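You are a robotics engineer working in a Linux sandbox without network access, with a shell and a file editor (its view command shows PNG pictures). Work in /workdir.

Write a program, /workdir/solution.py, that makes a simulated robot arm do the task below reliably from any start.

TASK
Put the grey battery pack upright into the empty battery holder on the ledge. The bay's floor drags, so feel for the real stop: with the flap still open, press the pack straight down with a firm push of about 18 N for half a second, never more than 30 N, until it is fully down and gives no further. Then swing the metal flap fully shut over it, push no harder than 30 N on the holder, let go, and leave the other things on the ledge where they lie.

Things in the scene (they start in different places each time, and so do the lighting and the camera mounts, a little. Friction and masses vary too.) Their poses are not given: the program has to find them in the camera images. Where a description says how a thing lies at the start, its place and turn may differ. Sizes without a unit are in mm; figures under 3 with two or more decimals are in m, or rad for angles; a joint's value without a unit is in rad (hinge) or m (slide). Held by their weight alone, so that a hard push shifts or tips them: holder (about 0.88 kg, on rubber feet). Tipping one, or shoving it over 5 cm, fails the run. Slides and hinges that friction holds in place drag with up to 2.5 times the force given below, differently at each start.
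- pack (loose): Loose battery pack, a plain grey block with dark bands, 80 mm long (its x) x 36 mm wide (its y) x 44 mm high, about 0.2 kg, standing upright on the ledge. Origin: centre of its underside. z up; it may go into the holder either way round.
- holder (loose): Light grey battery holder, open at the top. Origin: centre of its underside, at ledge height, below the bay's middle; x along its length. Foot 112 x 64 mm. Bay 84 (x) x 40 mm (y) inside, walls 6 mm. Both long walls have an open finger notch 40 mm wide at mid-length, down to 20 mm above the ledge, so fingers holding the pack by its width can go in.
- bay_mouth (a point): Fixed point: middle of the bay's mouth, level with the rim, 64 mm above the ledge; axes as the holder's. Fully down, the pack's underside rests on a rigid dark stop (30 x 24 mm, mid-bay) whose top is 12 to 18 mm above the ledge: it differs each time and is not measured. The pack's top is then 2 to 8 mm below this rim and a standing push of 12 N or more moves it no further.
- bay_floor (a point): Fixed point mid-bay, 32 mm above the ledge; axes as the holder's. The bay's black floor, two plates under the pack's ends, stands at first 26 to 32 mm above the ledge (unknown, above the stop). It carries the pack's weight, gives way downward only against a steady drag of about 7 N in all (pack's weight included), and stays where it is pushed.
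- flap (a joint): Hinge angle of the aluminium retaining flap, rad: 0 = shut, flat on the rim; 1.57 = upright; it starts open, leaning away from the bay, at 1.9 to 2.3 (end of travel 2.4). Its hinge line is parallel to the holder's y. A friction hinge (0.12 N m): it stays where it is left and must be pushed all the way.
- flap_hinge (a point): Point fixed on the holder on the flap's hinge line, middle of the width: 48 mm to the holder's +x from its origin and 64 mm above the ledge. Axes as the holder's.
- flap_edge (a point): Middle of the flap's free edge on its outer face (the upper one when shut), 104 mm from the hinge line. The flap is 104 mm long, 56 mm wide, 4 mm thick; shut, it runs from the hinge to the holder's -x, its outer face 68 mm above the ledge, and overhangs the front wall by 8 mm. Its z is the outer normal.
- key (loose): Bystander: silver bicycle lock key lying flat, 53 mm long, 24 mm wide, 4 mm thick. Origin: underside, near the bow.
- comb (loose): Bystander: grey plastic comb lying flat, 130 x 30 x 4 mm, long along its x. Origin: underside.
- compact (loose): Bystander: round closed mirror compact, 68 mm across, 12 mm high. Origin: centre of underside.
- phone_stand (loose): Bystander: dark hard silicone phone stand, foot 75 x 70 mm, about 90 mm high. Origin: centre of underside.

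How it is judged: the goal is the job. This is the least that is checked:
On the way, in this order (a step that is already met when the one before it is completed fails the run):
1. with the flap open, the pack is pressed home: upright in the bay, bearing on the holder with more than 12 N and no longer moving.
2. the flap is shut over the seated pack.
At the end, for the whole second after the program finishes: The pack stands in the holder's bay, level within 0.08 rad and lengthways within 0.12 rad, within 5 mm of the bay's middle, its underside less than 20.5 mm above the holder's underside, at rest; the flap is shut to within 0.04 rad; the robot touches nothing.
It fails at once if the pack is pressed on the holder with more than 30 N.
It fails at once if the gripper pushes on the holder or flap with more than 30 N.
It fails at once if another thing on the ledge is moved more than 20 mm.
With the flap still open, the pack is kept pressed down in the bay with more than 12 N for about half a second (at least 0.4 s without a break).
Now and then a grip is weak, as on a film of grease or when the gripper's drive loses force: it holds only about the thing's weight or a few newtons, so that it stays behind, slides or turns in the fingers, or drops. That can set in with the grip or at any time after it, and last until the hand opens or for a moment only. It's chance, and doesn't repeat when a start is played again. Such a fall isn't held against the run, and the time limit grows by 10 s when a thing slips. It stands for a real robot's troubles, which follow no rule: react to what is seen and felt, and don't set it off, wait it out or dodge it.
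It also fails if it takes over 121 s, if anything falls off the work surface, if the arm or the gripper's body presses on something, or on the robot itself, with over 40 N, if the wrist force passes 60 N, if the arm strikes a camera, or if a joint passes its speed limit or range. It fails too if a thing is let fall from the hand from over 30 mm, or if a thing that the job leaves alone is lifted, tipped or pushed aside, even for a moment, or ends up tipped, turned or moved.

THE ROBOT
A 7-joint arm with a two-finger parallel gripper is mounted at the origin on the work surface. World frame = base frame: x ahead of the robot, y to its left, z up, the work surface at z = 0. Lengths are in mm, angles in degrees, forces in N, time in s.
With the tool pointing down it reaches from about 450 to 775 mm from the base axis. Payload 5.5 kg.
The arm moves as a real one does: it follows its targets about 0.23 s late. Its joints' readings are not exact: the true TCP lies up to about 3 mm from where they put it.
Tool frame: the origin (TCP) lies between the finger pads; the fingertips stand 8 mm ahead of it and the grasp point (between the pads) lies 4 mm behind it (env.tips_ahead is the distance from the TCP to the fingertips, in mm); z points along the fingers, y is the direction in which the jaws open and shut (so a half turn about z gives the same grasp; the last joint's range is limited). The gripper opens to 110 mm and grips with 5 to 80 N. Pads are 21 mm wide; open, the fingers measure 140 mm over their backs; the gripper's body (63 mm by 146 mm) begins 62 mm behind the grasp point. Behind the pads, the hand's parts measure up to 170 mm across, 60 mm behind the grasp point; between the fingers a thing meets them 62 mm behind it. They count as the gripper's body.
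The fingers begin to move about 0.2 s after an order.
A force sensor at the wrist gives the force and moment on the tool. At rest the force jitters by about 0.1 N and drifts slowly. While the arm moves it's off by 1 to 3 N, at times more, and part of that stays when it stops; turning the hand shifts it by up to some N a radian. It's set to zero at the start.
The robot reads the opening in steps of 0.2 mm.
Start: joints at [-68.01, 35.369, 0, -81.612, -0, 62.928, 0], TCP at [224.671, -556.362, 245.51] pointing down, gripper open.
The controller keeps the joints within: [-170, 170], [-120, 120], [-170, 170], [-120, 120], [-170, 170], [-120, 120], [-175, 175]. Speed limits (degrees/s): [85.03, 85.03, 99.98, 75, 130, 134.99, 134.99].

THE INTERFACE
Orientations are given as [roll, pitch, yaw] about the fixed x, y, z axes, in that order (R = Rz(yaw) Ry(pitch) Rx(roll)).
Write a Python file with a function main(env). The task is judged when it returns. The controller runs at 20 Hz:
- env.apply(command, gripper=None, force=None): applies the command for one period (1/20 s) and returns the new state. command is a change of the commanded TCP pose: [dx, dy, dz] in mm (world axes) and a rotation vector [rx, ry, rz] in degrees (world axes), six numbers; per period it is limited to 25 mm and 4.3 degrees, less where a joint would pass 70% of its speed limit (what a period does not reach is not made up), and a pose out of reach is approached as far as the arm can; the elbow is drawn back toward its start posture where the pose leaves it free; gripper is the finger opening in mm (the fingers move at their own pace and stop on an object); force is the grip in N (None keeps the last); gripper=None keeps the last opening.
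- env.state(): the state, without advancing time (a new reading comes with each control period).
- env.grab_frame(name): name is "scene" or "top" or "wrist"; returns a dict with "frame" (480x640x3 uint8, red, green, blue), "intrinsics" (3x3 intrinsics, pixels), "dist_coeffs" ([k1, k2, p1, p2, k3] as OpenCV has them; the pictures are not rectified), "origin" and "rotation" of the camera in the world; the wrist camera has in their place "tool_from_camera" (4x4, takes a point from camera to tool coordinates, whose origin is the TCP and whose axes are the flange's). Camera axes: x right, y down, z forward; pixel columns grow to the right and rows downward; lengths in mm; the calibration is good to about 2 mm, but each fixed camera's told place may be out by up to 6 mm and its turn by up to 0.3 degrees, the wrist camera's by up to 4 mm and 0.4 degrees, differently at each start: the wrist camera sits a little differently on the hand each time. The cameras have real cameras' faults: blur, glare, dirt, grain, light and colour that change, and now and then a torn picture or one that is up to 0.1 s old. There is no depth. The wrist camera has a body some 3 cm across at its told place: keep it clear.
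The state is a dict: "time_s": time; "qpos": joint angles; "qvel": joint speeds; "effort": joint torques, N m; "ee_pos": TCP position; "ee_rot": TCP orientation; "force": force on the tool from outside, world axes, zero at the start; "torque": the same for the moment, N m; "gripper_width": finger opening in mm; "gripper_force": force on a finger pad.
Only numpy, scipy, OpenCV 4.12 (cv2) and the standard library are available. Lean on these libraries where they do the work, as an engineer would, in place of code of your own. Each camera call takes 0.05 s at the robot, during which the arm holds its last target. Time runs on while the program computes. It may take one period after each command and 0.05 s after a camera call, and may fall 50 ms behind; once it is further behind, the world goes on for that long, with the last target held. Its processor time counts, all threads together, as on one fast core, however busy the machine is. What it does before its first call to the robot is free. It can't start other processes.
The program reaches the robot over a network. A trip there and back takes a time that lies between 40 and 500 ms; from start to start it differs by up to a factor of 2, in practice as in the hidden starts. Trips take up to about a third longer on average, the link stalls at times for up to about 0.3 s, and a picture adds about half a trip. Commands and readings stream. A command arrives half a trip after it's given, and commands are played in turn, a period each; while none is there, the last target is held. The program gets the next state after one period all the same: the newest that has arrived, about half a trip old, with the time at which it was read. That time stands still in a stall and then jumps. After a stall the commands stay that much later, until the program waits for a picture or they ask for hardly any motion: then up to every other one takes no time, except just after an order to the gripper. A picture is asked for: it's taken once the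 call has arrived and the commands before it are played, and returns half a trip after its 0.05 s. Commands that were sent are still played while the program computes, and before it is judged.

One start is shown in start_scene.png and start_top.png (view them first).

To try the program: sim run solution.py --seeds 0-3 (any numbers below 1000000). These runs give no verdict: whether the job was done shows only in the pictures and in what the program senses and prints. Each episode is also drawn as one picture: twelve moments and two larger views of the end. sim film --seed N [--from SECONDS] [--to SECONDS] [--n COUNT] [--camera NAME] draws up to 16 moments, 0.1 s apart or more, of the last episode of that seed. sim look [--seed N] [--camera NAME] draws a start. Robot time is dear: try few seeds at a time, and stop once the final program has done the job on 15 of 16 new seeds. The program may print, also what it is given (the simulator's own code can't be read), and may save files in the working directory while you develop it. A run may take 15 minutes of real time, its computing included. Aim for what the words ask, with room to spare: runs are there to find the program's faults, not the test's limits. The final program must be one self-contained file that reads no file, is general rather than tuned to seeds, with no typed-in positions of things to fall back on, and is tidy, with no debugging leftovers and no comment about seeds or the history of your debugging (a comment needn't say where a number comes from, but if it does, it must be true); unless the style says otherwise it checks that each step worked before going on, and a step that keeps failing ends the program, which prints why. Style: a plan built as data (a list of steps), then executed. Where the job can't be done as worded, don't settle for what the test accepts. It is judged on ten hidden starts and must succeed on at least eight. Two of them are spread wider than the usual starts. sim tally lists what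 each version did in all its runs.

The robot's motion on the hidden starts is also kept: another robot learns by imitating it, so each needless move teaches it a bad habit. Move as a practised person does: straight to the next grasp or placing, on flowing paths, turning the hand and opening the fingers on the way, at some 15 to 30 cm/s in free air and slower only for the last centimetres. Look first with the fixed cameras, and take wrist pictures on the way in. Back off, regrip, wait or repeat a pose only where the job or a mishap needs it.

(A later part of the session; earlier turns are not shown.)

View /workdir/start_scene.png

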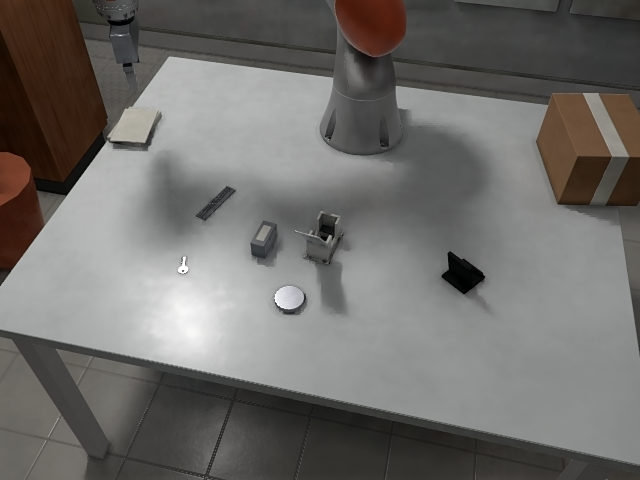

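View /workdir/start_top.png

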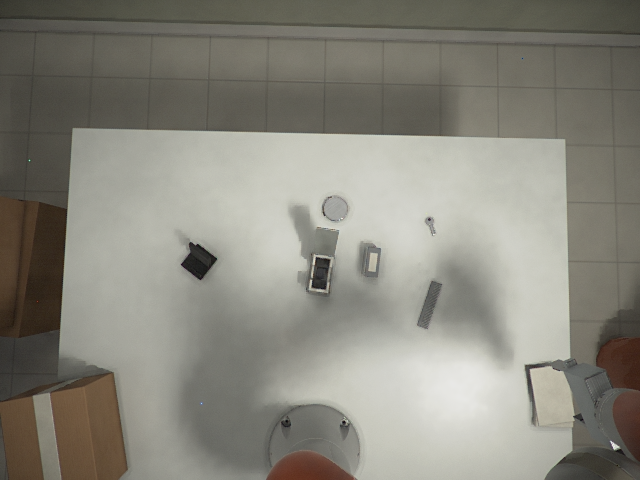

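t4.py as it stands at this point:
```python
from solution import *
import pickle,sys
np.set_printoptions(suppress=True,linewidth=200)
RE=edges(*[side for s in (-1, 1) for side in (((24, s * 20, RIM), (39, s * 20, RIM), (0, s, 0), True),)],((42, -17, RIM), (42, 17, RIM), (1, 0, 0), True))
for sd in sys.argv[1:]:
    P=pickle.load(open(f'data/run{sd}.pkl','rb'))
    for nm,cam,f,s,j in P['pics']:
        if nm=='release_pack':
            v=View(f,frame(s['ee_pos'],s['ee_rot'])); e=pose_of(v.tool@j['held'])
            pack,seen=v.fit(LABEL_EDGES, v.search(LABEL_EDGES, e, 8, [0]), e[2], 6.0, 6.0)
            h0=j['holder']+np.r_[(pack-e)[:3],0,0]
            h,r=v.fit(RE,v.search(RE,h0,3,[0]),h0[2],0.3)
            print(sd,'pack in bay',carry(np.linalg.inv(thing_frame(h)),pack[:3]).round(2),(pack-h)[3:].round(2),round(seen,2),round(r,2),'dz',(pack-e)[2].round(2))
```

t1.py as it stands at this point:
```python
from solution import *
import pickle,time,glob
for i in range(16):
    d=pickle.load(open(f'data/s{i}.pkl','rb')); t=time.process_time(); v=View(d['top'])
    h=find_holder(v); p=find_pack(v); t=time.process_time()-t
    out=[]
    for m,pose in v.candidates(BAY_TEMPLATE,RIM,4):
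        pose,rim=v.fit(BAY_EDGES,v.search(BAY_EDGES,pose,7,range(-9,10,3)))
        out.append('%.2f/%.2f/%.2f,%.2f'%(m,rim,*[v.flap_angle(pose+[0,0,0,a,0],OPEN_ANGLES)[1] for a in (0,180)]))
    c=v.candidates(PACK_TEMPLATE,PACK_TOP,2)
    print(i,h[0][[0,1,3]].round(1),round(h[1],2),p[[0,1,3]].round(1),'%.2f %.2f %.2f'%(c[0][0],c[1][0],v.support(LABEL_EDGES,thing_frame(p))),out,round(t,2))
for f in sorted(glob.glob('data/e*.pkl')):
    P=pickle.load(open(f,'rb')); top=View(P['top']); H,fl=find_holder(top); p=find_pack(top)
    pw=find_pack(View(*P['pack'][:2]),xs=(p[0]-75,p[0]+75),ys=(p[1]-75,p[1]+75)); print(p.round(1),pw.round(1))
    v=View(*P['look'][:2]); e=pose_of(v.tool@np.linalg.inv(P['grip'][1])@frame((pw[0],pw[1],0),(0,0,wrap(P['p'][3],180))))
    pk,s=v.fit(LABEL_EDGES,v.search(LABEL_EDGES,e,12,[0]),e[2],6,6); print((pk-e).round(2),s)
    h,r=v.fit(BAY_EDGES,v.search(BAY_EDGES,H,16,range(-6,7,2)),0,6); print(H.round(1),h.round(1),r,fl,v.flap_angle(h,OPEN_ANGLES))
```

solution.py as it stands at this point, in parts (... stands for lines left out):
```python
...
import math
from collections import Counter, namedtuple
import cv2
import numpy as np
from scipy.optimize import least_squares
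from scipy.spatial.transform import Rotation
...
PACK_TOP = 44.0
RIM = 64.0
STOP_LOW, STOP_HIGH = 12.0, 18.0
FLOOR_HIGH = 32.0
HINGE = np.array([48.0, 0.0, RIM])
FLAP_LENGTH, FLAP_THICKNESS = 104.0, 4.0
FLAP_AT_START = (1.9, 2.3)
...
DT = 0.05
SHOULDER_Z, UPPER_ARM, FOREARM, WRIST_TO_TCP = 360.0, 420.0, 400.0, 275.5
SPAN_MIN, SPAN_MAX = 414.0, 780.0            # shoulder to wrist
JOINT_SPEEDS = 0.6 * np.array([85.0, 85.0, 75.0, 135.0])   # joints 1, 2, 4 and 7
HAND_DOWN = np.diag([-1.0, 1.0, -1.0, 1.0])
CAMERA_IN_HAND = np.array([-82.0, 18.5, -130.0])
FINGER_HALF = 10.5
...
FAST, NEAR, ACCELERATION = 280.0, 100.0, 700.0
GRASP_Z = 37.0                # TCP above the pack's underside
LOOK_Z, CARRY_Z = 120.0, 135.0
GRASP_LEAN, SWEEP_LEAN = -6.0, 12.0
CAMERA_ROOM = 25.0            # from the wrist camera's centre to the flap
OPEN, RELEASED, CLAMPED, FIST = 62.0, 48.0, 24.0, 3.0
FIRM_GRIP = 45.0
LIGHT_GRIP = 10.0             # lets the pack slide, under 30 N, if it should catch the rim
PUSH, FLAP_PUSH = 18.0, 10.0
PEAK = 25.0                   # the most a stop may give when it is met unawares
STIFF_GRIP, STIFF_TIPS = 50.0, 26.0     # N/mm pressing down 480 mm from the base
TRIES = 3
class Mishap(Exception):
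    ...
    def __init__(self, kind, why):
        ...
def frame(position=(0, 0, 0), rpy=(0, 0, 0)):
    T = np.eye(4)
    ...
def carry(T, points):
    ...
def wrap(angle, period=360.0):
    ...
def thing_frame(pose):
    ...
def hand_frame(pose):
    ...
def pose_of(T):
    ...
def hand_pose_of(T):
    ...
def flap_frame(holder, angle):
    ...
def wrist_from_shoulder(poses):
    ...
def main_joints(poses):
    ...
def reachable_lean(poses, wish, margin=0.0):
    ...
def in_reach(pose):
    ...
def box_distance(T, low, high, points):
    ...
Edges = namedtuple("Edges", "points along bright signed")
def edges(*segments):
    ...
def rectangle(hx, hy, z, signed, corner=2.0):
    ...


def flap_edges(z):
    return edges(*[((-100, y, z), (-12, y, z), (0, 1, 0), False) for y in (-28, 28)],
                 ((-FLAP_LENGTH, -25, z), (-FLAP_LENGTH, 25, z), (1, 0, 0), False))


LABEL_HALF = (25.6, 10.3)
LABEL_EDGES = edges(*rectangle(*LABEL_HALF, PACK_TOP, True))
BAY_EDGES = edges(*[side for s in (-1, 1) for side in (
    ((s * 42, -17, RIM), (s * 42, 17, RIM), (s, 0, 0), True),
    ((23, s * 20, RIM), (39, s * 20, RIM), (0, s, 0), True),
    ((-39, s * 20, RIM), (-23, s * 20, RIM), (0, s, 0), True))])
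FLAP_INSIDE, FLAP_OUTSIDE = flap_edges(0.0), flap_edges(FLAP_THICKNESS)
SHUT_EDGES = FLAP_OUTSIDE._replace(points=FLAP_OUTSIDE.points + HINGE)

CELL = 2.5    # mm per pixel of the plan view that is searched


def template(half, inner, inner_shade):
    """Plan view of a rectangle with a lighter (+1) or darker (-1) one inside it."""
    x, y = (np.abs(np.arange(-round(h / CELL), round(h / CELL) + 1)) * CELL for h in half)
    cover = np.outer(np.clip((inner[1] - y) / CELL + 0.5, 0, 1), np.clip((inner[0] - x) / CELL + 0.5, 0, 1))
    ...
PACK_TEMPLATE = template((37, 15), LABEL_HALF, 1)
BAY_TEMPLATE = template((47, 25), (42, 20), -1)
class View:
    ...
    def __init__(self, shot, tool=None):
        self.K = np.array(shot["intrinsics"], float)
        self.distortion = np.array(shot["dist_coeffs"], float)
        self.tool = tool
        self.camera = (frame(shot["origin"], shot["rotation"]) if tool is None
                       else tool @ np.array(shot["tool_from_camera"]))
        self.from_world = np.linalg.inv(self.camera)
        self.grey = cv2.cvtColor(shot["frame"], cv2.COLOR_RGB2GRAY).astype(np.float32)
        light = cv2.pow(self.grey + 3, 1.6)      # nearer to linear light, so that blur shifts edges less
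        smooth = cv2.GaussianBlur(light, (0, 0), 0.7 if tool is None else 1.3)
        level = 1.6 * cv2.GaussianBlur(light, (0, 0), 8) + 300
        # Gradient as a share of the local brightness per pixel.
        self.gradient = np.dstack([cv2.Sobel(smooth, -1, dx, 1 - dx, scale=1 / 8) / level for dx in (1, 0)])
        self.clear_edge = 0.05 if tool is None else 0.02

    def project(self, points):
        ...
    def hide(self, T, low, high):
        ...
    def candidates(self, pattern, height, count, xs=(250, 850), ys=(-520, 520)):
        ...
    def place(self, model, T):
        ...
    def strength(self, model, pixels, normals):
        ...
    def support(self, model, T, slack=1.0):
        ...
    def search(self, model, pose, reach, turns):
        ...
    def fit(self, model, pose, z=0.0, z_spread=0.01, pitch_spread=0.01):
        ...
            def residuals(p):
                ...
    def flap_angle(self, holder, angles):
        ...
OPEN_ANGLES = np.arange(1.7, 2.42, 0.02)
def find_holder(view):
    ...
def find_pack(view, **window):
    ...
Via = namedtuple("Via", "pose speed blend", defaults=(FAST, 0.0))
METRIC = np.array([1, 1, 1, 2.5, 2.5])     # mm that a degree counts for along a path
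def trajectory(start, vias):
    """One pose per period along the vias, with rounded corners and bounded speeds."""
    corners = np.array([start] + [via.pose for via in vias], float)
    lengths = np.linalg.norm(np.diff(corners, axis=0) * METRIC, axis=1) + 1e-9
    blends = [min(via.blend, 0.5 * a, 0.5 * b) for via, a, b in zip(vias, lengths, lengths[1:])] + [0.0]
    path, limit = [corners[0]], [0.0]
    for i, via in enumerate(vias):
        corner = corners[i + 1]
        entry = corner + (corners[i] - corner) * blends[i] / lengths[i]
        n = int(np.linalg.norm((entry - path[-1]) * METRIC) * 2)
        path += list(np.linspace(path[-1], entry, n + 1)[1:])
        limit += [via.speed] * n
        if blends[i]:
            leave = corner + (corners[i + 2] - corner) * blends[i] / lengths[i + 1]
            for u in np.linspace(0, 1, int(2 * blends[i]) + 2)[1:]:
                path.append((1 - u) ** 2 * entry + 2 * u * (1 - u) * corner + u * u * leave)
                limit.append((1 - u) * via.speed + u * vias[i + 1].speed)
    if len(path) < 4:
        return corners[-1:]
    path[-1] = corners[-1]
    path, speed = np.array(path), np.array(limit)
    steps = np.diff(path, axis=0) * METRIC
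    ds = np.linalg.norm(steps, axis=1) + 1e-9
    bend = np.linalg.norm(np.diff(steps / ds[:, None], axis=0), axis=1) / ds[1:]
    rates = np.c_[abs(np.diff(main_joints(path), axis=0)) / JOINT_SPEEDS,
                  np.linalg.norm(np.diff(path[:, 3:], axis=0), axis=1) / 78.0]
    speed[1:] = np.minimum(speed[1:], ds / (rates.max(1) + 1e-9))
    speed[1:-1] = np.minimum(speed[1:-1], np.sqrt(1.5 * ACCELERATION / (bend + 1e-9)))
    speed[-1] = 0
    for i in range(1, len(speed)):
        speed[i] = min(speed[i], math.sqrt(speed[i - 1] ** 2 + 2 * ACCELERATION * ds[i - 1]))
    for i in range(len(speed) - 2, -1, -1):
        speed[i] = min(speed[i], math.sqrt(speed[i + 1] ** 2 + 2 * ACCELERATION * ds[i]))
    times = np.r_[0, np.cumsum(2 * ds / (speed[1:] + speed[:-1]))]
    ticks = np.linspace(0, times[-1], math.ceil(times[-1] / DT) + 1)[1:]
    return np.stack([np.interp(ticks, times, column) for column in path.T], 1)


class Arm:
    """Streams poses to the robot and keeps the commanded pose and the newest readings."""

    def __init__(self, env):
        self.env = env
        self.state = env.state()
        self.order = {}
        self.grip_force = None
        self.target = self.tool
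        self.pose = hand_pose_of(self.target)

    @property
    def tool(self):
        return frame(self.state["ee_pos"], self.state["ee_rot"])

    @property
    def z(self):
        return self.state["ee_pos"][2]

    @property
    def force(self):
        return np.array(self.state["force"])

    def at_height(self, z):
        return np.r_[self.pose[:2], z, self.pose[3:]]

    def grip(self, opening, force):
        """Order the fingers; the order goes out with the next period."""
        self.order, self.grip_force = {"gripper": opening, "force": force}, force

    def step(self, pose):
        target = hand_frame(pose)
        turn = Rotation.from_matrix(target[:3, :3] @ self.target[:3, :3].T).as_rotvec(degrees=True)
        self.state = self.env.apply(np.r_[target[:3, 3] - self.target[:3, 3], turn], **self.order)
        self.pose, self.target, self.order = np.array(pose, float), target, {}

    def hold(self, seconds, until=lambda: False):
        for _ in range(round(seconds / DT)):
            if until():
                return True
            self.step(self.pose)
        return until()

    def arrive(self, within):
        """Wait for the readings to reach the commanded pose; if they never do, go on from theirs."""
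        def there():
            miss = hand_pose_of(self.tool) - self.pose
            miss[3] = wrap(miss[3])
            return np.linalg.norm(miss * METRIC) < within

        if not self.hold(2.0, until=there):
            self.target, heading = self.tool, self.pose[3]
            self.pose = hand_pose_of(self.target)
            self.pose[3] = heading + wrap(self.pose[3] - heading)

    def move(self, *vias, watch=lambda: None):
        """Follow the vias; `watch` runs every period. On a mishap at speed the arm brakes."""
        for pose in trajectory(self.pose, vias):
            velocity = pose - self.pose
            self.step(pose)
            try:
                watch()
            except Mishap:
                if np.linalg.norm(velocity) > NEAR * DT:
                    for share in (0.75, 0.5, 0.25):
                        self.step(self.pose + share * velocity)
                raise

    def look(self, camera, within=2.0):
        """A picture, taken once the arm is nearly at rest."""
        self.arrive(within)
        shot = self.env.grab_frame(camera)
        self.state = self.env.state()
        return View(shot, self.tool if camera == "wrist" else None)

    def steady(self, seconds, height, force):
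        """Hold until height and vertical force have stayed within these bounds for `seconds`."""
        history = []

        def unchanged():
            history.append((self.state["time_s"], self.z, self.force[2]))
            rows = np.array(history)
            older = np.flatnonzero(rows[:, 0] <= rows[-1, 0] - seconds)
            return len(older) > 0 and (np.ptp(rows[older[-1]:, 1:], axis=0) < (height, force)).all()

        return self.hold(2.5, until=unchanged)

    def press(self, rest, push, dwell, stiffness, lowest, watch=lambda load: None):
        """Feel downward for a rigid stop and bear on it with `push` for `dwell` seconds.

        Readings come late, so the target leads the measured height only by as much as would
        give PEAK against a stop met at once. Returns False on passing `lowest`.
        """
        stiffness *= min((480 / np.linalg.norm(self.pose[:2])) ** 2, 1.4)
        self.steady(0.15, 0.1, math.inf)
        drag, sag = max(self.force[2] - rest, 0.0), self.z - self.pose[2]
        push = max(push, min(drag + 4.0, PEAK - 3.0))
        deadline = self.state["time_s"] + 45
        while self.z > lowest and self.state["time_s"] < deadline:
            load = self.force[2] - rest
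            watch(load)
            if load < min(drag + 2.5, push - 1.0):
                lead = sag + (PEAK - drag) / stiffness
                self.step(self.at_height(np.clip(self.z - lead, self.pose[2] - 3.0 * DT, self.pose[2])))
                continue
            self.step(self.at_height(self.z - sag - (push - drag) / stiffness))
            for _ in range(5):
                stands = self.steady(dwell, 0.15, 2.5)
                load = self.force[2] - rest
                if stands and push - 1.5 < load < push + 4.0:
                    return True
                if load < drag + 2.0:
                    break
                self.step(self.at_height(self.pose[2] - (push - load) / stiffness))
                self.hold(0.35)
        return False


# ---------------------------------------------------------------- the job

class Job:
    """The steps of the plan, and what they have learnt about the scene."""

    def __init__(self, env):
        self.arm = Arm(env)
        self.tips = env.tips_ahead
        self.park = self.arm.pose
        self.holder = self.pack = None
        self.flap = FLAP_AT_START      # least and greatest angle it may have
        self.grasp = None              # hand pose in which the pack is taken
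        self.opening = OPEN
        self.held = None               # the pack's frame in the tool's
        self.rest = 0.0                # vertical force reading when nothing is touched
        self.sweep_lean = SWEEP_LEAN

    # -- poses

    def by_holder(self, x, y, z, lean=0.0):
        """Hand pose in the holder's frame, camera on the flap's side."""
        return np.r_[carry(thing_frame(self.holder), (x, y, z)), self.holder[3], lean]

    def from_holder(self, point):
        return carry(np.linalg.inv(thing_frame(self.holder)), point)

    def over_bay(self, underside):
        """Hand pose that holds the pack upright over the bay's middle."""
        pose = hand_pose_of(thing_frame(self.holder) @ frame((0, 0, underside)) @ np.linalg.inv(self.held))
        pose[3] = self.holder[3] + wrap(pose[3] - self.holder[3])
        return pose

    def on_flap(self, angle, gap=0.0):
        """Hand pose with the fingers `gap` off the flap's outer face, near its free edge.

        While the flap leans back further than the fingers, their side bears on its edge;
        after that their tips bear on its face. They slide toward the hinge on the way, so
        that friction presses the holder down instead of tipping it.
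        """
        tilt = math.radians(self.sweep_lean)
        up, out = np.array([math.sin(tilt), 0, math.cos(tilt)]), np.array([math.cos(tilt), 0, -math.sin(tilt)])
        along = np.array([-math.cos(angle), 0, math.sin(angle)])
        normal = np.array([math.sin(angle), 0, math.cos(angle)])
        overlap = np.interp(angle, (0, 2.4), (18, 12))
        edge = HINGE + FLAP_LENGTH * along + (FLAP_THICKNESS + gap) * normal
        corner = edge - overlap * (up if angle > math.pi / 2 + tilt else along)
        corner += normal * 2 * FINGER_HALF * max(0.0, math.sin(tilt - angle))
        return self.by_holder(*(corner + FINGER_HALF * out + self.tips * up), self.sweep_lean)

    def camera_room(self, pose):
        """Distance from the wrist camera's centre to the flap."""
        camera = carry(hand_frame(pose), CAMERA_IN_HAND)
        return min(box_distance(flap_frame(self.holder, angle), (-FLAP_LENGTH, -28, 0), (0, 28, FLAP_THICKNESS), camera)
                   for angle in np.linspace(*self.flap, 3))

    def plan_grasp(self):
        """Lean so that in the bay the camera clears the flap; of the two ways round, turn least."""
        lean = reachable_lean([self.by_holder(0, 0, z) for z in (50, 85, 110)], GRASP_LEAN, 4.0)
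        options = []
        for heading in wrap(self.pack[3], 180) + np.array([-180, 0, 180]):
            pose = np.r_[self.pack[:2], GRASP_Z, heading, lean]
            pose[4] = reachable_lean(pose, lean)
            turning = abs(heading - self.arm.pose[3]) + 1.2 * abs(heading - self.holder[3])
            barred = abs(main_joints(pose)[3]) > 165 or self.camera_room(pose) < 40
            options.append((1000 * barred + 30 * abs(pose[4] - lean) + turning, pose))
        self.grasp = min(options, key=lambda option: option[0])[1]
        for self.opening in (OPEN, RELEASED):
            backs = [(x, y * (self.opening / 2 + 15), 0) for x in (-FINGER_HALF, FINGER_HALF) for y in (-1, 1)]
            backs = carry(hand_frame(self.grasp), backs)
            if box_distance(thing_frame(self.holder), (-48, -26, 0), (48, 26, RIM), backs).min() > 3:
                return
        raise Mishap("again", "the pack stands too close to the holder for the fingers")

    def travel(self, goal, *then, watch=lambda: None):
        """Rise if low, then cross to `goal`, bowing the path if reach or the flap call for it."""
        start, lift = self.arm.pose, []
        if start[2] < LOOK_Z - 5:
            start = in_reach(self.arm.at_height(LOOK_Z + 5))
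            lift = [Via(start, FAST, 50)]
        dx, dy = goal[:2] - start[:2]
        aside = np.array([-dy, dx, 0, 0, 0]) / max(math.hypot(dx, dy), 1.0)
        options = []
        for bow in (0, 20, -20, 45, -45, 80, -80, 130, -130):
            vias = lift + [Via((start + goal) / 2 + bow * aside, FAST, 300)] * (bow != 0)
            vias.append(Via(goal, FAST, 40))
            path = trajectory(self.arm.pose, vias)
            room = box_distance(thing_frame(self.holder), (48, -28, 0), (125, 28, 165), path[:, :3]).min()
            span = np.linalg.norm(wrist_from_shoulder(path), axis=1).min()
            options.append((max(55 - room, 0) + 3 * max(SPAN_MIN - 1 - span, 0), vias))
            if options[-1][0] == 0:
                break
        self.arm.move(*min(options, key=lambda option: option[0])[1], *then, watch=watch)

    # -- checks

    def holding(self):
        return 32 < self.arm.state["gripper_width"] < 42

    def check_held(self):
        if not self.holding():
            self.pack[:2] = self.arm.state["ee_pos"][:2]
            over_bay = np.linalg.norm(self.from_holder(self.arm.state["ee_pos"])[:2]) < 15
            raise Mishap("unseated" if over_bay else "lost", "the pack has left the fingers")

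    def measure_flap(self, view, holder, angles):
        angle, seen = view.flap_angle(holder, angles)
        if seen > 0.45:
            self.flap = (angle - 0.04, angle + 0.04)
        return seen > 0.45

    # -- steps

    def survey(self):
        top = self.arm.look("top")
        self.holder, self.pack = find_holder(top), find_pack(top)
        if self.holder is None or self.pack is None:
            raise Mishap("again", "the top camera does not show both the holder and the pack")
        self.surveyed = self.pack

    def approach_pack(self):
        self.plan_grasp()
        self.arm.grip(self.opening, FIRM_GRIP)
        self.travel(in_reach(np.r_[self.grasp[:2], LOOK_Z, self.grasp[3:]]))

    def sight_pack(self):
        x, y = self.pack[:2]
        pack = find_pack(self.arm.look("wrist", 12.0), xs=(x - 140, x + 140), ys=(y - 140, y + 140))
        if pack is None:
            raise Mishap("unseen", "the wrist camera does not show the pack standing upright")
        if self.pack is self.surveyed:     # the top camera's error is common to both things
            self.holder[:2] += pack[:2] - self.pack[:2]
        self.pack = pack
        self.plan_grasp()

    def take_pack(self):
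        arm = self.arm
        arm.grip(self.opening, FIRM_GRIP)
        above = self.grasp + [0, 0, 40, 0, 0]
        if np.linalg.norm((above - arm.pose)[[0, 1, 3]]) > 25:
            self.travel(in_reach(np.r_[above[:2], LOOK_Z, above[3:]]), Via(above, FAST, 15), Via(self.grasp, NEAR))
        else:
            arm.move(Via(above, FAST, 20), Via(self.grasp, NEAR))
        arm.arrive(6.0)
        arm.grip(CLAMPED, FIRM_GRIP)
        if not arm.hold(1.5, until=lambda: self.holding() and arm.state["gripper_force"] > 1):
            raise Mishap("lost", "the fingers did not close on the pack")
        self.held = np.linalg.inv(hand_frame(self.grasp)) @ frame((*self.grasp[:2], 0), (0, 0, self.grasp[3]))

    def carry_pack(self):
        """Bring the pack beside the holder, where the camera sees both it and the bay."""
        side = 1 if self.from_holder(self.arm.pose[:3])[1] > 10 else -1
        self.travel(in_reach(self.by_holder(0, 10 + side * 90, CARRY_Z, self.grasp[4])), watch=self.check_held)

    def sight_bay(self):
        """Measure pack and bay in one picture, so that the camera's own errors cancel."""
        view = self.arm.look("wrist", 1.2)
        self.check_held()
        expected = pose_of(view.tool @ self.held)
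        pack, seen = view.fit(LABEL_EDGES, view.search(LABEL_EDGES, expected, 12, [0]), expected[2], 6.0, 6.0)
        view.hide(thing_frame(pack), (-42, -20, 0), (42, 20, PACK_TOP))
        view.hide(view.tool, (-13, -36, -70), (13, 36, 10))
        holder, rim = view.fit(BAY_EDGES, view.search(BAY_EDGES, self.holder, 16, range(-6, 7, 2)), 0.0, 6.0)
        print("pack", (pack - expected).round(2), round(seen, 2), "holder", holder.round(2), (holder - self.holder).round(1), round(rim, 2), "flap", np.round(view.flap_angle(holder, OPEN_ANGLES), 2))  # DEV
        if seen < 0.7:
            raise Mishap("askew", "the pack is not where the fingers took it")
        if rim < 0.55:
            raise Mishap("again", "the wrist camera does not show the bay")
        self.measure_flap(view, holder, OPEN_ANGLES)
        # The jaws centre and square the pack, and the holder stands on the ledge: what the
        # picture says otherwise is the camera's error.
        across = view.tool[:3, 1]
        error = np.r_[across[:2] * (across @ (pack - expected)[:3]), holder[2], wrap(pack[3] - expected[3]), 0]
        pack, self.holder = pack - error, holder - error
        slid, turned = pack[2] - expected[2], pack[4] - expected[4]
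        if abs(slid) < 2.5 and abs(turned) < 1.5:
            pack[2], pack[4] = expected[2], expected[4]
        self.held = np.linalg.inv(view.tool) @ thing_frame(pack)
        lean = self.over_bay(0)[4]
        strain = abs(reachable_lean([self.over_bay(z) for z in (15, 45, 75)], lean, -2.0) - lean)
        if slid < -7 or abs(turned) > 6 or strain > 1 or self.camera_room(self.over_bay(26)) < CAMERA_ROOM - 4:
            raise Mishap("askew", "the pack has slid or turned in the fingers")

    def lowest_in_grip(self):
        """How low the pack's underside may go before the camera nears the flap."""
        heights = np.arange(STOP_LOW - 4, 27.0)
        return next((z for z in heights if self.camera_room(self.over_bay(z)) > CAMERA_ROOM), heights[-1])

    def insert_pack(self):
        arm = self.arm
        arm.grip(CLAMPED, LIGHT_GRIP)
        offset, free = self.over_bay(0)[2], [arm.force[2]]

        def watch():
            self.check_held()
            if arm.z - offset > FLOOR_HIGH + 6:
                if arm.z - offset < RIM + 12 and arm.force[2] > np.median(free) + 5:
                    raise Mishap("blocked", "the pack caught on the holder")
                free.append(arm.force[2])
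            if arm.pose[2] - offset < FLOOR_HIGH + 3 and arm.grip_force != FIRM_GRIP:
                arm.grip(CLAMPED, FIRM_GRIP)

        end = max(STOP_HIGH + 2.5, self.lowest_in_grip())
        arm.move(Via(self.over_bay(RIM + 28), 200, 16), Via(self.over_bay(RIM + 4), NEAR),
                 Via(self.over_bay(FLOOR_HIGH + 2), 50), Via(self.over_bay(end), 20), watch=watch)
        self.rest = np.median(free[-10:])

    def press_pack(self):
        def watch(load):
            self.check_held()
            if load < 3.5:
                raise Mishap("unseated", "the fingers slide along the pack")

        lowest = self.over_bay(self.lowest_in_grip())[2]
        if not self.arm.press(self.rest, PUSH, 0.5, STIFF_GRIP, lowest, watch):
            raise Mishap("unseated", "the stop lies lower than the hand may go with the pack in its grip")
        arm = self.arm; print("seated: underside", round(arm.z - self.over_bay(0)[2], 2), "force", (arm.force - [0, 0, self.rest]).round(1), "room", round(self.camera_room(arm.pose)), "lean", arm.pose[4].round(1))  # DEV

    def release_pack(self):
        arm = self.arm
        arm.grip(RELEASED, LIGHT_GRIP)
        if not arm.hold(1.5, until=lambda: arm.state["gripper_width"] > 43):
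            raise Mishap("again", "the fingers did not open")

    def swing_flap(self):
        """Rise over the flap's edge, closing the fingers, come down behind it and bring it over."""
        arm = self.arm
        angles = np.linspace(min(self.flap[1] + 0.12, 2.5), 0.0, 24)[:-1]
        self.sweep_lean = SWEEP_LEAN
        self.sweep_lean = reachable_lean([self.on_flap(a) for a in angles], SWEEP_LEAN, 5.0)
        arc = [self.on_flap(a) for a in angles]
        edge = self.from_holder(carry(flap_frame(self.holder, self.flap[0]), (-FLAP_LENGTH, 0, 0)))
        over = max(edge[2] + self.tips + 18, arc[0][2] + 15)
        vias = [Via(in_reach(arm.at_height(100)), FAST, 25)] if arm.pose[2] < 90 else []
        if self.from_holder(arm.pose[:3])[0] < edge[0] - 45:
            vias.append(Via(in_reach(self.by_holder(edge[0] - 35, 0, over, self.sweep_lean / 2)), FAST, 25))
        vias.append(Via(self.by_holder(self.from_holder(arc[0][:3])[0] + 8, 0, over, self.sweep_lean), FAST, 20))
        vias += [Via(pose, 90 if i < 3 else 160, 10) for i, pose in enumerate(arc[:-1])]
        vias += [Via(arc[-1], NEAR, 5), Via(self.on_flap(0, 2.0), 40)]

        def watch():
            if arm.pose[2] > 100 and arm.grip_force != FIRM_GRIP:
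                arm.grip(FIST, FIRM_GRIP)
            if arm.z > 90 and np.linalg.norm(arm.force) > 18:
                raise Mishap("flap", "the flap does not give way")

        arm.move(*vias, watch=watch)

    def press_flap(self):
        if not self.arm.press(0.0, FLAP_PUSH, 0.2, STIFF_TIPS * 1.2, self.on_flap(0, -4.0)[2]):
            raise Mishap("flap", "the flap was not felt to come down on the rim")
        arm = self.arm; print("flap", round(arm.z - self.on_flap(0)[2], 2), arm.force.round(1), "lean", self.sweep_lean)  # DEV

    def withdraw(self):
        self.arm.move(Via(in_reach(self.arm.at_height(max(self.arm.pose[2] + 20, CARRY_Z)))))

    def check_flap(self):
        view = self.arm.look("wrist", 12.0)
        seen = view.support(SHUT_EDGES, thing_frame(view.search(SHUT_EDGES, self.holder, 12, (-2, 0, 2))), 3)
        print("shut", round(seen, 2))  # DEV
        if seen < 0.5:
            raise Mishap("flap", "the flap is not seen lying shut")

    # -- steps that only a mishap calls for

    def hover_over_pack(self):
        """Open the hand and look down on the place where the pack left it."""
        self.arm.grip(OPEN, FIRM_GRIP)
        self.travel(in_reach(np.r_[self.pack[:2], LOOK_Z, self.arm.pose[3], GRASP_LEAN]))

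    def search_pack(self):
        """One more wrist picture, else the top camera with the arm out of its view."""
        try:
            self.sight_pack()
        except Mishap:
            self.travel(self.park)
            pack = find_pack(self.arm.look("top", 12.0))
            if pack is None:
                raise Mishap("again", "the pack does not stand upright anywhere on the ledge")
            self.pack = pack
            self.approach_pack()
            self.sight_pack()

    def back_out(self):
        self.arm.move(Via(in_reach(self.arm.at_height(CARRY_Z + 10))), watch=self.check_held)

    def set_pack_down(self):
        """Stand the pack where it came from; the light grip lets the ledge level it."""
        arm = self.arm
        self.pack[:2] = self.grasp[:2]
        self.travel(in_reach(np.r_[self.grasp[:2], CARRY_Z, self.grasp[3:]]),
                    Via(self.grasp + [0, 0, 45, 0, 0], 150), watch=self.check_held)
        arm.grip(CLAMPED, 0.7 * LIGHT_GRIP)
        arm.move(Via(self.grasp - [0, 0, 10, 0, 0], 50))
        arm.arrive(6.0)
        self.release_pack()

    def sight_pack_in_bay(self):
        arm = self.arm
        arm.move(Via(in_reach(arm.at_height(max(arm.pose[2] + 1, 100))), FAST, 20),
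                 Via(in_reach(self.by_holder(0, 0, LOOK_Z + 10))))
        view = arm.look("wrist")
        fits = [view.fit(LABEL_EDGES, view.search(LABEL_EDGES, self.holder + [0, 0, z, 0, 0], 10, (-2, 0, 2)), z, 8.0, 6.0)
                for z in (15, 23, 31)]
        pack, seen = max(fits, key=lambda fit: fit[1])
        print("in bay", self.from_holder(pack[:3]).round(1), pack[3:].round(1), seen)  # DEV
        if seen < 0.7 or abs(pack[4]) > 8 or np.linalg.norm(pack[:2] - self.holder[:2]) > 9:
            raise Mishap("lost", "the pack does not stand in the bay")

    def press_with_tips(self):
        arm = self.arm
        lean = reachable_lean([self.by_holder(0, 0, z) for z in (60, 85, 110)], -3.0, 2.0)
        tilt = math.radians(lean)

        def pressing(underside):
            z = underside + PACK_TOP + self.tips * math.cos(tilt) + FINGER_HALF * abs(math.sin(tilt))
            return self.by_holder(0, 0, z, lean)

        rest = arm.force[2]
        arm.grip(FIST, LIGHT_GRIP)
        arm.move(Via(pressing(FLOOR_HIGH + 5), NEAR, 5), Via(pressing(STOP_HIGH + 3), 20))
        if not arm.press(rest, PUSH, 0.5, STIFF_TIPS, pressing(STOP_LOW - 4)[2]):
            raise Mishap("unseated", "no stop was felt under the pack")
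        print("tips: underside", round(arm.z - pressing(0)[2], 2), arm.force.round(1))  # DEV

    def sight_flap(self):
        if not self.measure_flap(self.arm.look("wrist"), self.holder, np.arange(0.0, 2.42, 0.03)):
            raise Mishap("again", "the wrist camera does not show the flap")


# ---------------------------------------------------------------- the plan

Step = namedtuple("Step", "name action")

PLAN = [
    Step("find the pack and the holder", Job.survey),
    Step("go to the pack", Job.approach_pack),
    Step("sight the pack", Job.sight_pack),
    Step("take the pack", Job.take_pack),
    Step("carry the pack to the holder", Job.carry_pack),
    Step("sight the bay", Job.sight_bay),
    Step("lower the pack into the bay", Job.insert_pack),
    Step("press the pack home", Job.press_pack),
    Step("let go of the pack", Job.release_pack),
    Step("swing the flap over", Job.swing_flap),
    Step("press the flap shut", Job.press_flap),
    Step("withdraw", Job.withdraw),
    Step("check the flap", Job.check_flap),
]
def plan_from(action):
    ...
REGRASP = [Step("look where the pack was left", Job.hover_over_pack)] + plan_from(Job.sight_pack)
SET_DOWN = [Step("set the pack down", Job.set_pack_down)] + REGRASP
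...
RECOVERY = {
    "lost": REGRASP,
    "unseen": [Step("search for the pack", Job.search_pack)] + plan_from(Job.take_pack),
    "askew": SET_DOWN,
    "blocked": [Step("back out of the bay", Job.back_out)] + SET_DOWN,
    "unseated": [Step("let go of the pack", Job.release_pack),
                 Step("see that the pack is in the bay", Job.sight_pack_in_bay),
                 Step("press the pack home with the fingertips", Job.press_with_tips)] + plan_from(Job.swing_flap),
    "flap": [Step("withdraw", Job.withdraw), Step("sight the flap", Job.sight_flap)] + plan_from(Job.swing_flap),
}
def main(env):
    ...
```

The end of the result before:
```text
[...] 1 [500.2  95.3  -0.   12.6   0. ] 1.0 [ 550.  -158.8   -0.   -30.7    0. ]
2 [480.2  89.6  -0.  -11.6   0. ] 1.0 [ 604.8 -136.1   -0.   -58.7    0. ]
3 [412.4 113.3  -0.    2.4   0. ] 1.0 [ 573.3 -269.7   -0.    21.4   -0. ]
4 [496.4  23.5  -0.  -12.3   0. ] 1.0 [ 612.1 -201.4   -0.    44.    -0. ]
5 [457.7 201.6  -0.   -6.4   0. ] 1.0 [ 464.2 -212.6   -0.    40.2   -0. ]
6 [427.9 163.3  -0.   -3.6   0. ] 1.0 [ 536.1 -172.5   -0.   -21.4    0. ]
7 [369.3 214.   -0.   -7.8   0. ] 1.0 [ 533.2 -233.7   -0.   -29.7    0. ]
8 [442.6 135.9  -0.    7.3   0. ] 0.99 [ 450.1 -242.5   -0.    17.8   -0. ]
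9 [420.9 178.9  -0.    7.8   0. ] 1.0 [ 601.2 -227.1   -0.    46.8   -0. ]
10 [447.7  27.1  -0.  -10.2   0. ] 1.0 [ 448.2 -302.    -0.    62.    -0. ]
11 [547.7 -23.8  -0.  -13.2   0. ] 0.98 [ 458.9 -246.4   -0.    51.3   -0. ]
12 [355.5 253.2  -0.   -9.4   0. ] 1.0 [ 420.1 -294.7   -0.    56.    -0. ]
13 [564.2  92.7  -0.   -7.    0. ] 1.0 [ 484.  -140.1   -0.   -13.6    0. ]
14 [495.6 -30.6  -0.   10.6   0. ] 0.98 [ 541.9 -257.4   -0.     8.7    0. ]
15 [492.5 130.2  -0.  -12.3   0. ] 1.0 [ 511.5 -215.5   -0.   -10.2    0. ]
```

```bash
cd /workdir; cat > t5.py <<'E'
from solution import *
import pickle,sys
np.set_printoptions(suppress=True,linewidth=200)
RE=edges(*[side for s in (-1, 1) for side in (((24, s * 20, RIM), (39, s * 20, RIM), (0, s, 0), True),)],((42, -17, RIM), (42, 17, RIM), (1, 0, 0), True))
A=[]
for sd in sys.argv[1:]:
    P=pickle.load(open(f'data/run{sd}.pkl','rb')); H=[p for p in P['pics'] if p[0]=='check_flap'][0][4]; Hi=np.linalg.inv(thing_frame(H['holder']))
    for nm,cam,f,s,j in P['pics']:
        v=View(f,frame(s['ee_pos'],s['ee_rot'])) if cam=='wrist' else None
        if nm in('release_pack','sight_bay'):
            e=pose_of(v.tool@j['held'])
            pack,seen=v.fit(LABEL_EDGES, v.search(LABEL_EDGES, e, 8, [0]), e[2], 6.0, 6.0)
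            top=carry(thing_frame(pack),(0,0,44))
            print(sd,nm,'label in tool',carry(np.linalg.inv(v.tool),top).round(2),'px',v.project(top).round(1),end=' ')
            M=RE if nm=='release_pack' else BAY_EDGES
            for z in (-2,0):
                h,r=v.fit(M,v.search(M,H['holder']+[0,0,z,0,0],5,[0]),z); print('holder',carry(Hi,h[:3]).round(2),end=' ')
            h,r=v.fit(M,h,0,6); print('free',carry(Hi,h[:3]).round(2))
            A.append(cv2.resize(f['frame'][140:440,260:460,::-1],None,fx=2.3,fy=2.3,interpolation=cv2.INTER_CUBIC))
        if nm=='check_flap':
            h,r=v.fit(SHUT_EDGES,v.search(SHUT_EDGES,H['holder'],8,[0]),0,6); print('   flap',carry(Hi,h[:3]).round(2))
cv2.imwrite('m.png',np.vstack([np.hstack(A[::2]),np.hstack(A[1::2])]))
E
python3 t5.py 7 12 13 2
```

View /workdir/m.png

```text
7 sight_bay label in tool [ 0.7   1.87 -6.21] px [368.7 349. ] holder [-0.02  2.02 -2.  ] holder [ 0.84  1.37 -0.  ] free [ 0.5   1.63 -0.8 ]
7 release_pack label in tool [-1.58  2.29 -9.85] px [368.9 349.4] holder [-0.42  0.02 -2.  ] holder [ 0.09  0.26 -0.  ] free [-0.07  0.2  -0.63]
   flap [3.53 1.02 3.53]
12 sight_bay label in tool [-0.73  1.02 -2.14] px [370.  339.6] holder [-0.64  2.02 -2.  ] holder [0.02 1.33 0.  ] free [0.94 0.57 2.16]
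12 release_pack label in tool [-2.6   1.31 -5.42] px [370.4 340.1] holder [-1.52 -1.46 -2.  ] holder [-1.03 -1.18  0.  ] free [-0.76 -1.04  1.08]
   flap [-6.74 -0.92  0.88]
13 sight_bay label in tool [ 0.42 -1.19 -7.22] px [377.5 349.9] holder [-0.07 -0.92 -2.  ] holder [ 0.5  -1.51 -0.  ] free [ 0.47 -1.48 -0.1 ]
13 release_pack label in tool [-1.14 -0.88 -9.82] px [377.7 350.4] holder [-1.38 -3.22 -2.  ] holder [-0.95 -2.89  0.  ] free [-0.85 -2.81  0.47]
   flap [-2.1  -2.15  1.54]
2 sight_bay label in tool [ 0.01  0.26 -4.17] px [372.6 344.3] holder [ 0.39 -0.   -2.  ] holder [ 0.95 -0.56 -0.  ] free [ 0.39 -0.01 -1.98]
2 release_pack label in tool [-1.2   0.46 -6.2 ] px [372.8 344.6] holder [-0.69 -1.12 -2.  ] holder [-0.27 -0.95 -0.  ] free [-1.06 -1.22 -3.81]
   flap [-5.88 -1.04 -0.27]
```

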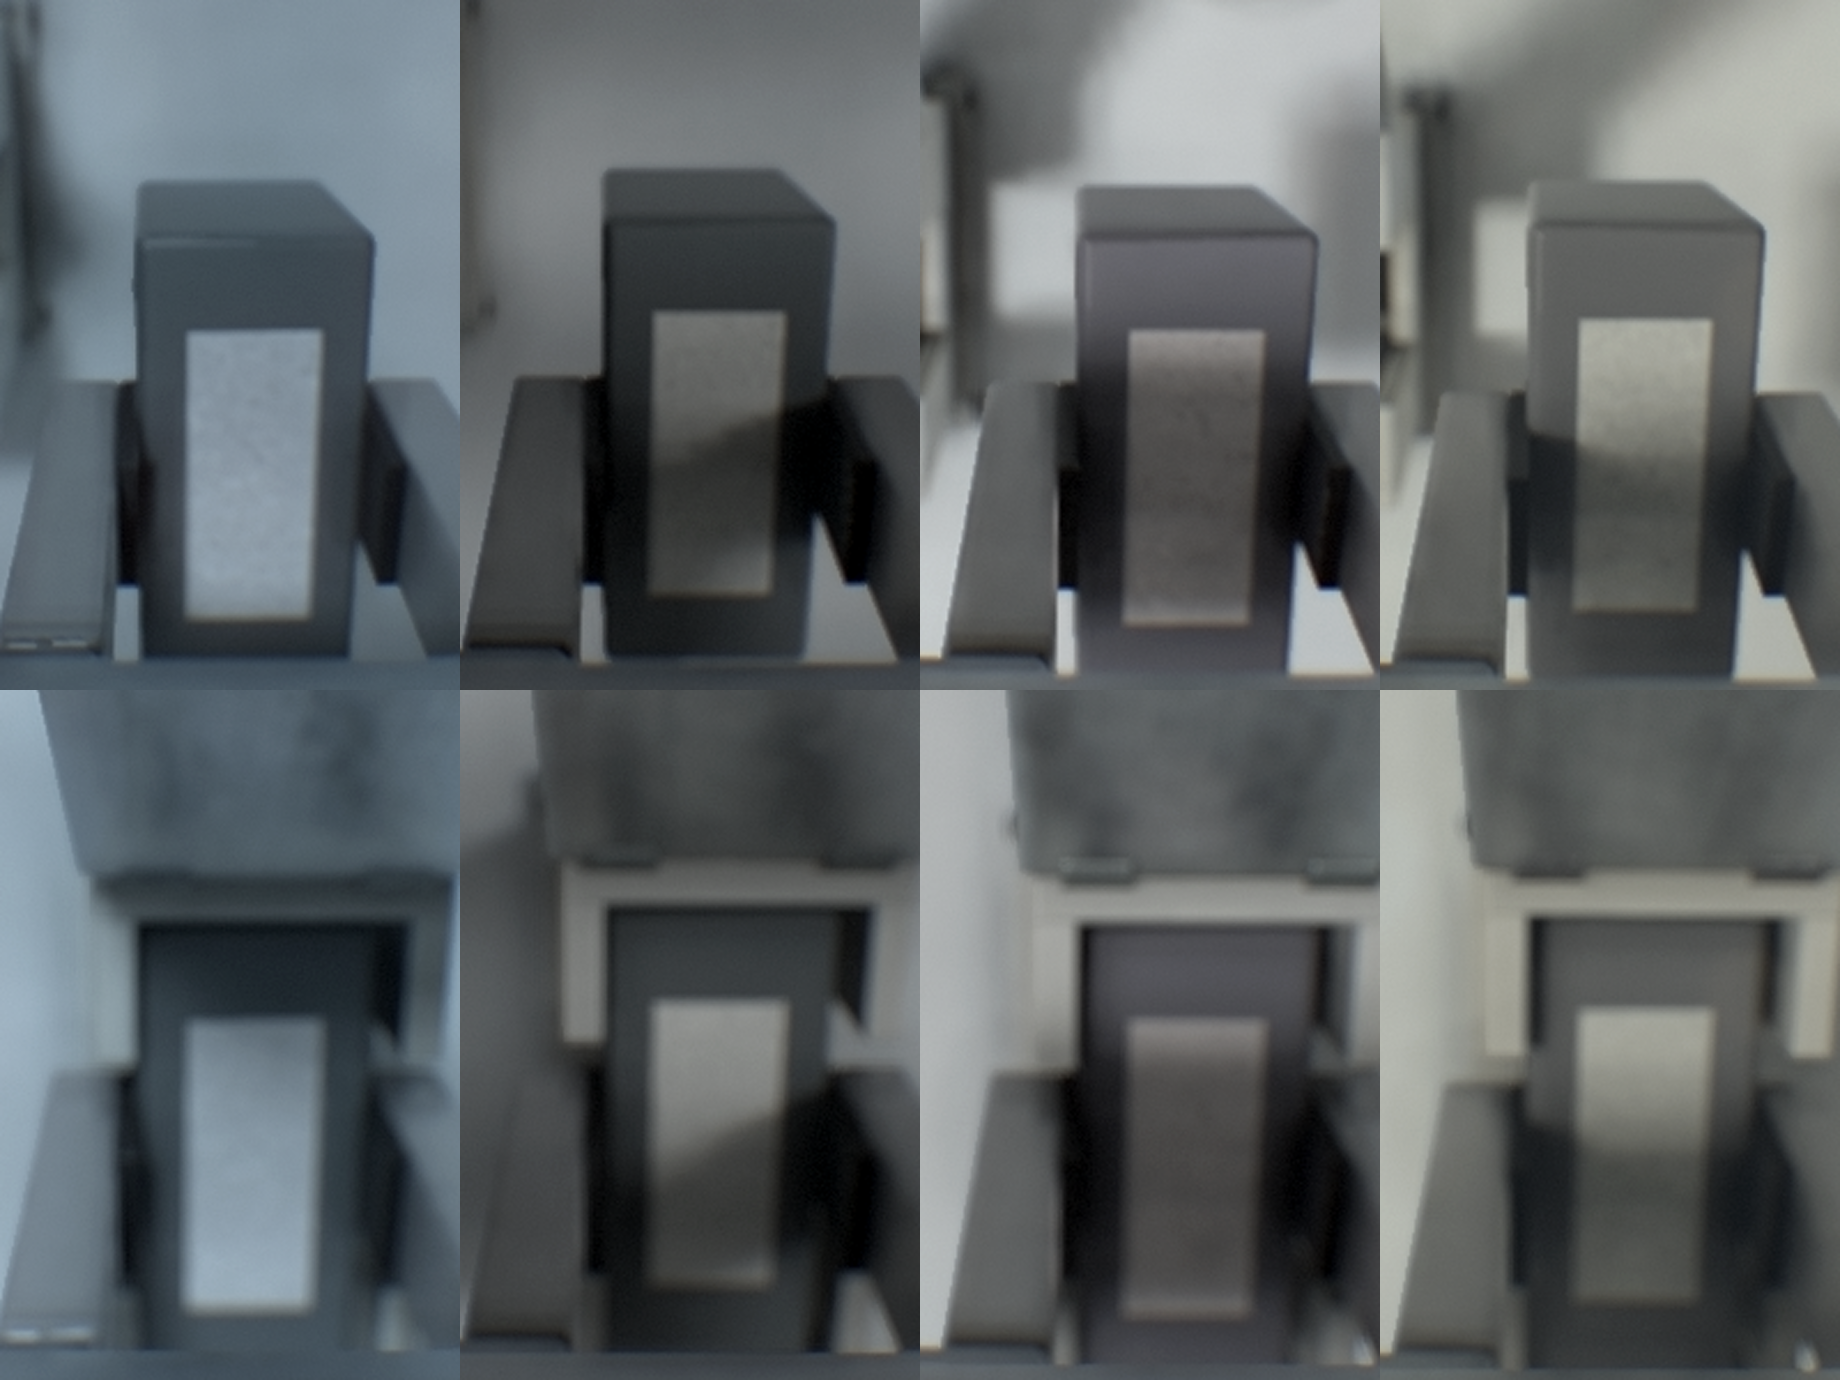

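```bash
cd /workdir; cat > t6.py <<'E'
from solution import *
import pickle,sys
np.set_printoptions(suppress=True,linewidth=200)
RE=edges(*[side for s in (-1, 1) for side in (((24, s * 20, RIM), (39, s * 20, RIM), (0, s, 0), True),)],((42, -17, RIM), (42, 17, RIM), (1, 0, 0), True))
def V(f,s,g):
    f2=dict(f); m=np.float32(f['frame'].mean()); f2['frame']=(f['frame']/m)**np.float32(g/1.6)*m
    return View(f2,frame(s['ee_pos'],s['ee_rot']))
for g in (1.6,2.2,2.8):
  for sd in sys.argv[1:]:
    P=pickle.load(open(f'data/run{sd}.pkl','rb')); H=[p for p in P['pics'] if p[0]=='check_flap'][0][4]; Hi=np.linalg.inv(thing_frame(H['holder'])); o=[]
    for nm,cam,f,s,j in P['pics']:
        if nm in('release_pack','sight_bay'):
            v=V(f,s,g); e=pose_of(v.tool@j['held'])
            pack,seen=v.fit(LABEL_EDGES, v.search(LABEL_EDGES, e, 8, [0]), e[2], 6.0, 6.0)
            top=carry(thing_frame(pack),(0,0,44))
            M=RE if nm=='release_pack' else BAY_EDGES
            h,r=v.fit(M,v.search(M,H['holder'],5,[0]),0,6)
            o+=[carry(np.linalg.inv(v.tool),top).round(2),carry(Hi,h[:3]).round(2)]
    print(g,sd,'label',o[0],o[2],'holder',o[1],o[3])
import matplotlib
E
python3 t6.py 7 12 13 2 2>/dev/null; python3 - <<'E'
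import pickle,numpy as np
np.set_printoptions(linewidth=220)
P=pickle.load(open('data/run13.pkl','rb'))
for nm,cam,f,s,j in P['pics']:
    if nm in('release_pack','sight_bay'):
        g=f['frame'][...,1].astype(float)
        print(nm,g[274:292,365:395].mean(1).round()); print(g[300:310,338:358].mean(0).round(),g[300:310,400:420].mean(0).round())
E
```

```text
1.6 7 label [ 0.68  1.88 -6.24] [-1.58  2.28 -9.83] holder [ 0.51  1.62 -0.78] [-0.09  0.19 -0.66]
1.6 12 label [-0.74  1.03 -2.17] [-2.6   1.32 -5.41] holder [0.92 0.62 2.05] [-0.77 -1.04  1.07]
1.6 13 label [ 0.43 -1.19 -7.2 ] [-1.13 -0.89 -9.79] holder [ 0.46 -1.48 -0.11] [-0.85 -2.8   0.49]
1.6 2 label [ 0.02  0.26 -4.16] [-1.19  0.45 -6.21] holder [ 0.4  -0.01 -1.97] [-1.15 -1.22 -4.2 ]
2.2 7 label [ 1.11  1.78 -5.52] [-0.5   2.05 -8.1 ] holder [0.99 1.37 0.06] [0.39 0.31 0.66]
2.2 12 label [-0.01  0.84 -0.89] [-1.25  0.99 -3.07] holder [1.62 0.1  3.33] [-0.31 -0.93  2.37]
2.2 13 label [ 0.87 -1.31 -6.46] [ 0.13 -1.24 -7.68] holder [ 0.91 -1.88  1.24] [-0.55 -2.61  1.41]
2.2 2 label [ 0.28  0.2  -3.72] [-0.47  0.28 -4.98] holder [ 0.8  -0.35 -0.82] [-0.61 -1.06 -2.11]
2.8 7 label [ 1.54  1.69 -4.79] [ 0.66  1.79 -6.23] holder [1.39 1.16 0.8 ] [0.78 0.43 1.74]
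2.8 12 label [0.63 0.67 0.22] [ 0.03  0.69 -0.86] holder [ 2.2  -0.39  4.57] [ 0.08 -0.81  3.44]
2.8 13 label [ 1.31 -1.43 -5.72] [ 1.35 -1.58 -5.63] holder [ 1.3  -2.25  2.47] [-0.28 -2.45  2.21]
2.8 2 label [ 0.55  0.14 -3.26] [ 0.29  0.09 -3.7 ] holder [ 1.16 -0.66  0.25] [-0.29 -0.93 -1.  ]
sight_bay [ 86.  84.  84.  83.  83.  82.  81.  81.  90. 109. 127. 138. 142. 140. 137. 135. 133. 131.]
[40. 40. 40. 40. 40. 40. 40. 41. 40. 40. 40. 46. 63. 78. 88. 91. 92. 92. 93. 92.] [91. 93. 94. 94. 95. 94. 93. 86. 73. 59. 49. 45. 46. 46. 46. 46. 46. 45. 46. 46.]
release_pack [ 79.  78.  77.  77.  77.  76.  78.  84.  95. 104. 111. 117. 123. 125. 125. 124. 122. 120.]
[30. 30. 31. 31. 32. 33. 34. 33. 35. 40. 44. 53. 61. 68. 73. 80. 83. 84. 84. 85.] [84. 85. 86. 86. 86. 83. 80. 74. 68. 62. 55. 47. 43. 40. 40. 40. 41. 41. 41. 41.]
```

```bash
cd /workdir; python3 - <<'E'
s=open('solution.py').read()
s=s.replace('''        light = cv2.pow(self.grey + 3, 1.6)      # nearer to linear light, so that blur shifts edges less
''','''        light = cv2.pow(self.grey, GAMMA)
''').replace("1.6 * cv2.GaussianBlur(light, (0, 0), 8) + 300","GAMMA * (cv2.GaussianBlur(light, (0, 0), 8) + 25 ** GAMMA)")
s=s.replace("CELL = 2.5 ","GAMMA = 2.6   # undoes the tone curve, so that blur does not shift edges toward their dark side\nCELL = 2.5 ").replace("(25.6, 10.3)","(25.0, 10.0)")
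open('solution.py','w').write(s)
E
cat > t6.py <<'E'
from solution import *
import pickle,sys
np.set_printoptions(suppress=True,linewidth=200)
RE=edges(*[side for s in (-1, 1) for side in (((24, s * 20, RIM), (39, s * 20, RIM), (0, s, 0), True),)],((42, -17, RIM), (42, 17, RIM), (1, 0, 0), True))
for sd in sys.argv[1:]:
    P=pickle.load(open(f'data/run{sd}.pkl','rb')); o={}
    for nm,cam,f,s,j in P['pics']:
        if nm in('release_pack','sight_bay'):
            v=View(f,frame(s['ee_pos'],s['ee_rot'])); e=pose_of(v.tool@j['held'])
            pack,seen=v.fit(LABEL_EDGES, v.search(LABEL_EDGES, e, 12, [0]), e[2], 6.0, 6.0)
            M=RE if nm=='release_pack' else BAY_EDGES
            if nm=='sight_bay': h,r=v.fit(M,v.search(M,j['holder'],16,range(-6,7,2)),0,6); hz=h[2]; fl=v.flap_angle(h,OPEN_ANGLES)
            else: h,r=v.fit(M,v.search(M,o['sight_bay'][0],5,[0]),hz,.5)
            o[nm]=(h,np.linalg.inv(v.tool)@thing_frame(pack),pack-e,seen,r)
    if len(o)<2: continue
    a,b=o['sight_bay'],o['release_pack']
    print(sd,'holder look-release',carry(np.linalg.inv(thing_frame(b[0])),a[0][:3]).round(2),(a[0]-b[0])[3].round(2),'label',(carry(a[1],(0,0,44))-carry(b[1],(0,0,44))).round(2),'pack-e',a[2].round(2),'slid',round(a[2][2]-a[0][2],2),'hz',a[0][2].round(1),np.round([a[3],a[4],*fl],2))
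E
python3 t6.py 7 12 13 2;python3 - <<'E'
from solution import *
import pickle
for i in range(16):
    v=View(pickle.load(open(f'data/s{i}.pkl','rb'))['top']); h=find_holder(v); p=find_pack(v); print(i,h.round(1),round(v.support(BAY_EDGES,thing_frame(h)),2),np.round(v.flap_angle(h,OPEN_ANGLES),2),p.round(1),v.support(LABEL_EDGES,thing_frame(p)))
E
```

```text
7 holder look-release [ 0.76  0.95 -0.14] 0.24 label [ 1.23 -0.18  1.99] pack-e [0.64 2.06 1.56 0.5  0.35] slid 1.11 hz 0.4 [1.   1.   2.13 0.86]
12 holder look-release [1.79 0.68 0.09] -0.37 label [ 0.86 -0.07  1.54] pack-e [ 1.45  1.04 -3.36 -0.11 -0.56] slid -7.14 hz 3.8 [1.   1.   2.28 0.64]
13 holder look-release [1.52 0.37 0.02] 0.05 label [0.47 0.   0.77] pack-e [ 0.21 -0.84  2.68 -0.15 -0.15] slid 0.64 hz 2.0 [1.   1.   2.3  0.77]
2 holder look-release [1.21 0.31 0.16] 0.0 label [ 0.56 -0.04  0.95] pack-e [ 1.24  0.44  0.15 -0.36 -0.05] slid 0.32 hz -0.2 [1.   1.   2.27 1.  ]
0 [491.8 158.4  -0.  -14.    0. ] 1.0 [2.05 0.72] [ 590.4 -149.1    0.   -50.9   -0. ] 1.0
1 [500.3  95.5  -0.   12.7   0. ] 1.0 [2.24 0.83] [ 549.9 -158.8   -0.   -30.8   -0. ] 1.0
2 [480.2  89.9  -0.  -11.7   0. ] 1.0 [2.3 1. ] [ 604.8 -136.1    0.   -58.7   -0. ] 1.0
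3 [412.4 113.4  -0.    2.4   0. ] 1.0 [2.15 1.  ] [ 573.3 -269.7    0.    21.4   -0. ] 1.0
4 [496.3  23.6  -0.  -12.2   0. ] 1.0 [1.73 0.57] [ 612.1 -201.4   -0.    44.     0. ] 1.0
5 [457.6 201.7  -0.   -6.5   0. ] 1.0 [2.29 0.92] [ 464.2 -212.5   -0.    40.2   -0. ] 1.0
6 [427.8 163.3  -0.   -3.5   0. ] 1.0 [2.16 0.8 ] [ 536.1 -172.5    0.   -21.4   -0. ] 1.0
7 [369.3 213.9  -0.   -8.    0. ] 0.99 [2.06 1.  ] [ 533.2 -233.7    0.   -29.7   -0. ] 1.0
8 [442.2 136.   -0.    7.6   0. ] 0.99 [1.98 0.91] [ 450.1 -242.6   -0.    17.8    0. ] 1.0
9 [420.8 179.   -0.    7.8   0. ] 1.0 [2.29 0.99] [ 601.2 -227.1    0.    46.9    0. ] 1.0
10 [447.5  27.3  -0.  -10.2   0. ] 1.0 [2.04 0.71] [ 448.1 -302.    -0.    62.    -0. ] 1.0
11 [547.7 -23.8  -0.  -13.1   0. ] 0.97 [2.24 0.52] [ 458.8 -246.4    0.    51.2    0. ] 1.0
12 [355.5 253.3  -0.   -9.4   0. ] 1.0 [2.29 1.  ] [ 420.1 -294.7   -0.    56.1   -0. ] 1.0
13 [564.4  92.9  -0.   -7.    0. ] 1.0 [2.35 0.94] [ 484.  -140.     0.   -13.6   -0. ] 1.0
14 [495.7 -30.7  -0.   10.6   0. ] 0.96 [1.93 1.  ] [ 541.9 -257.5   -0.     8.6    0. ] 1.0
15 [492.6 130.4  -0.  -12.6   0. ] 1.0 [2.24 1.  ] [ 511.5 -215.5   -0.   -10.2   -0. ] 1.0
```

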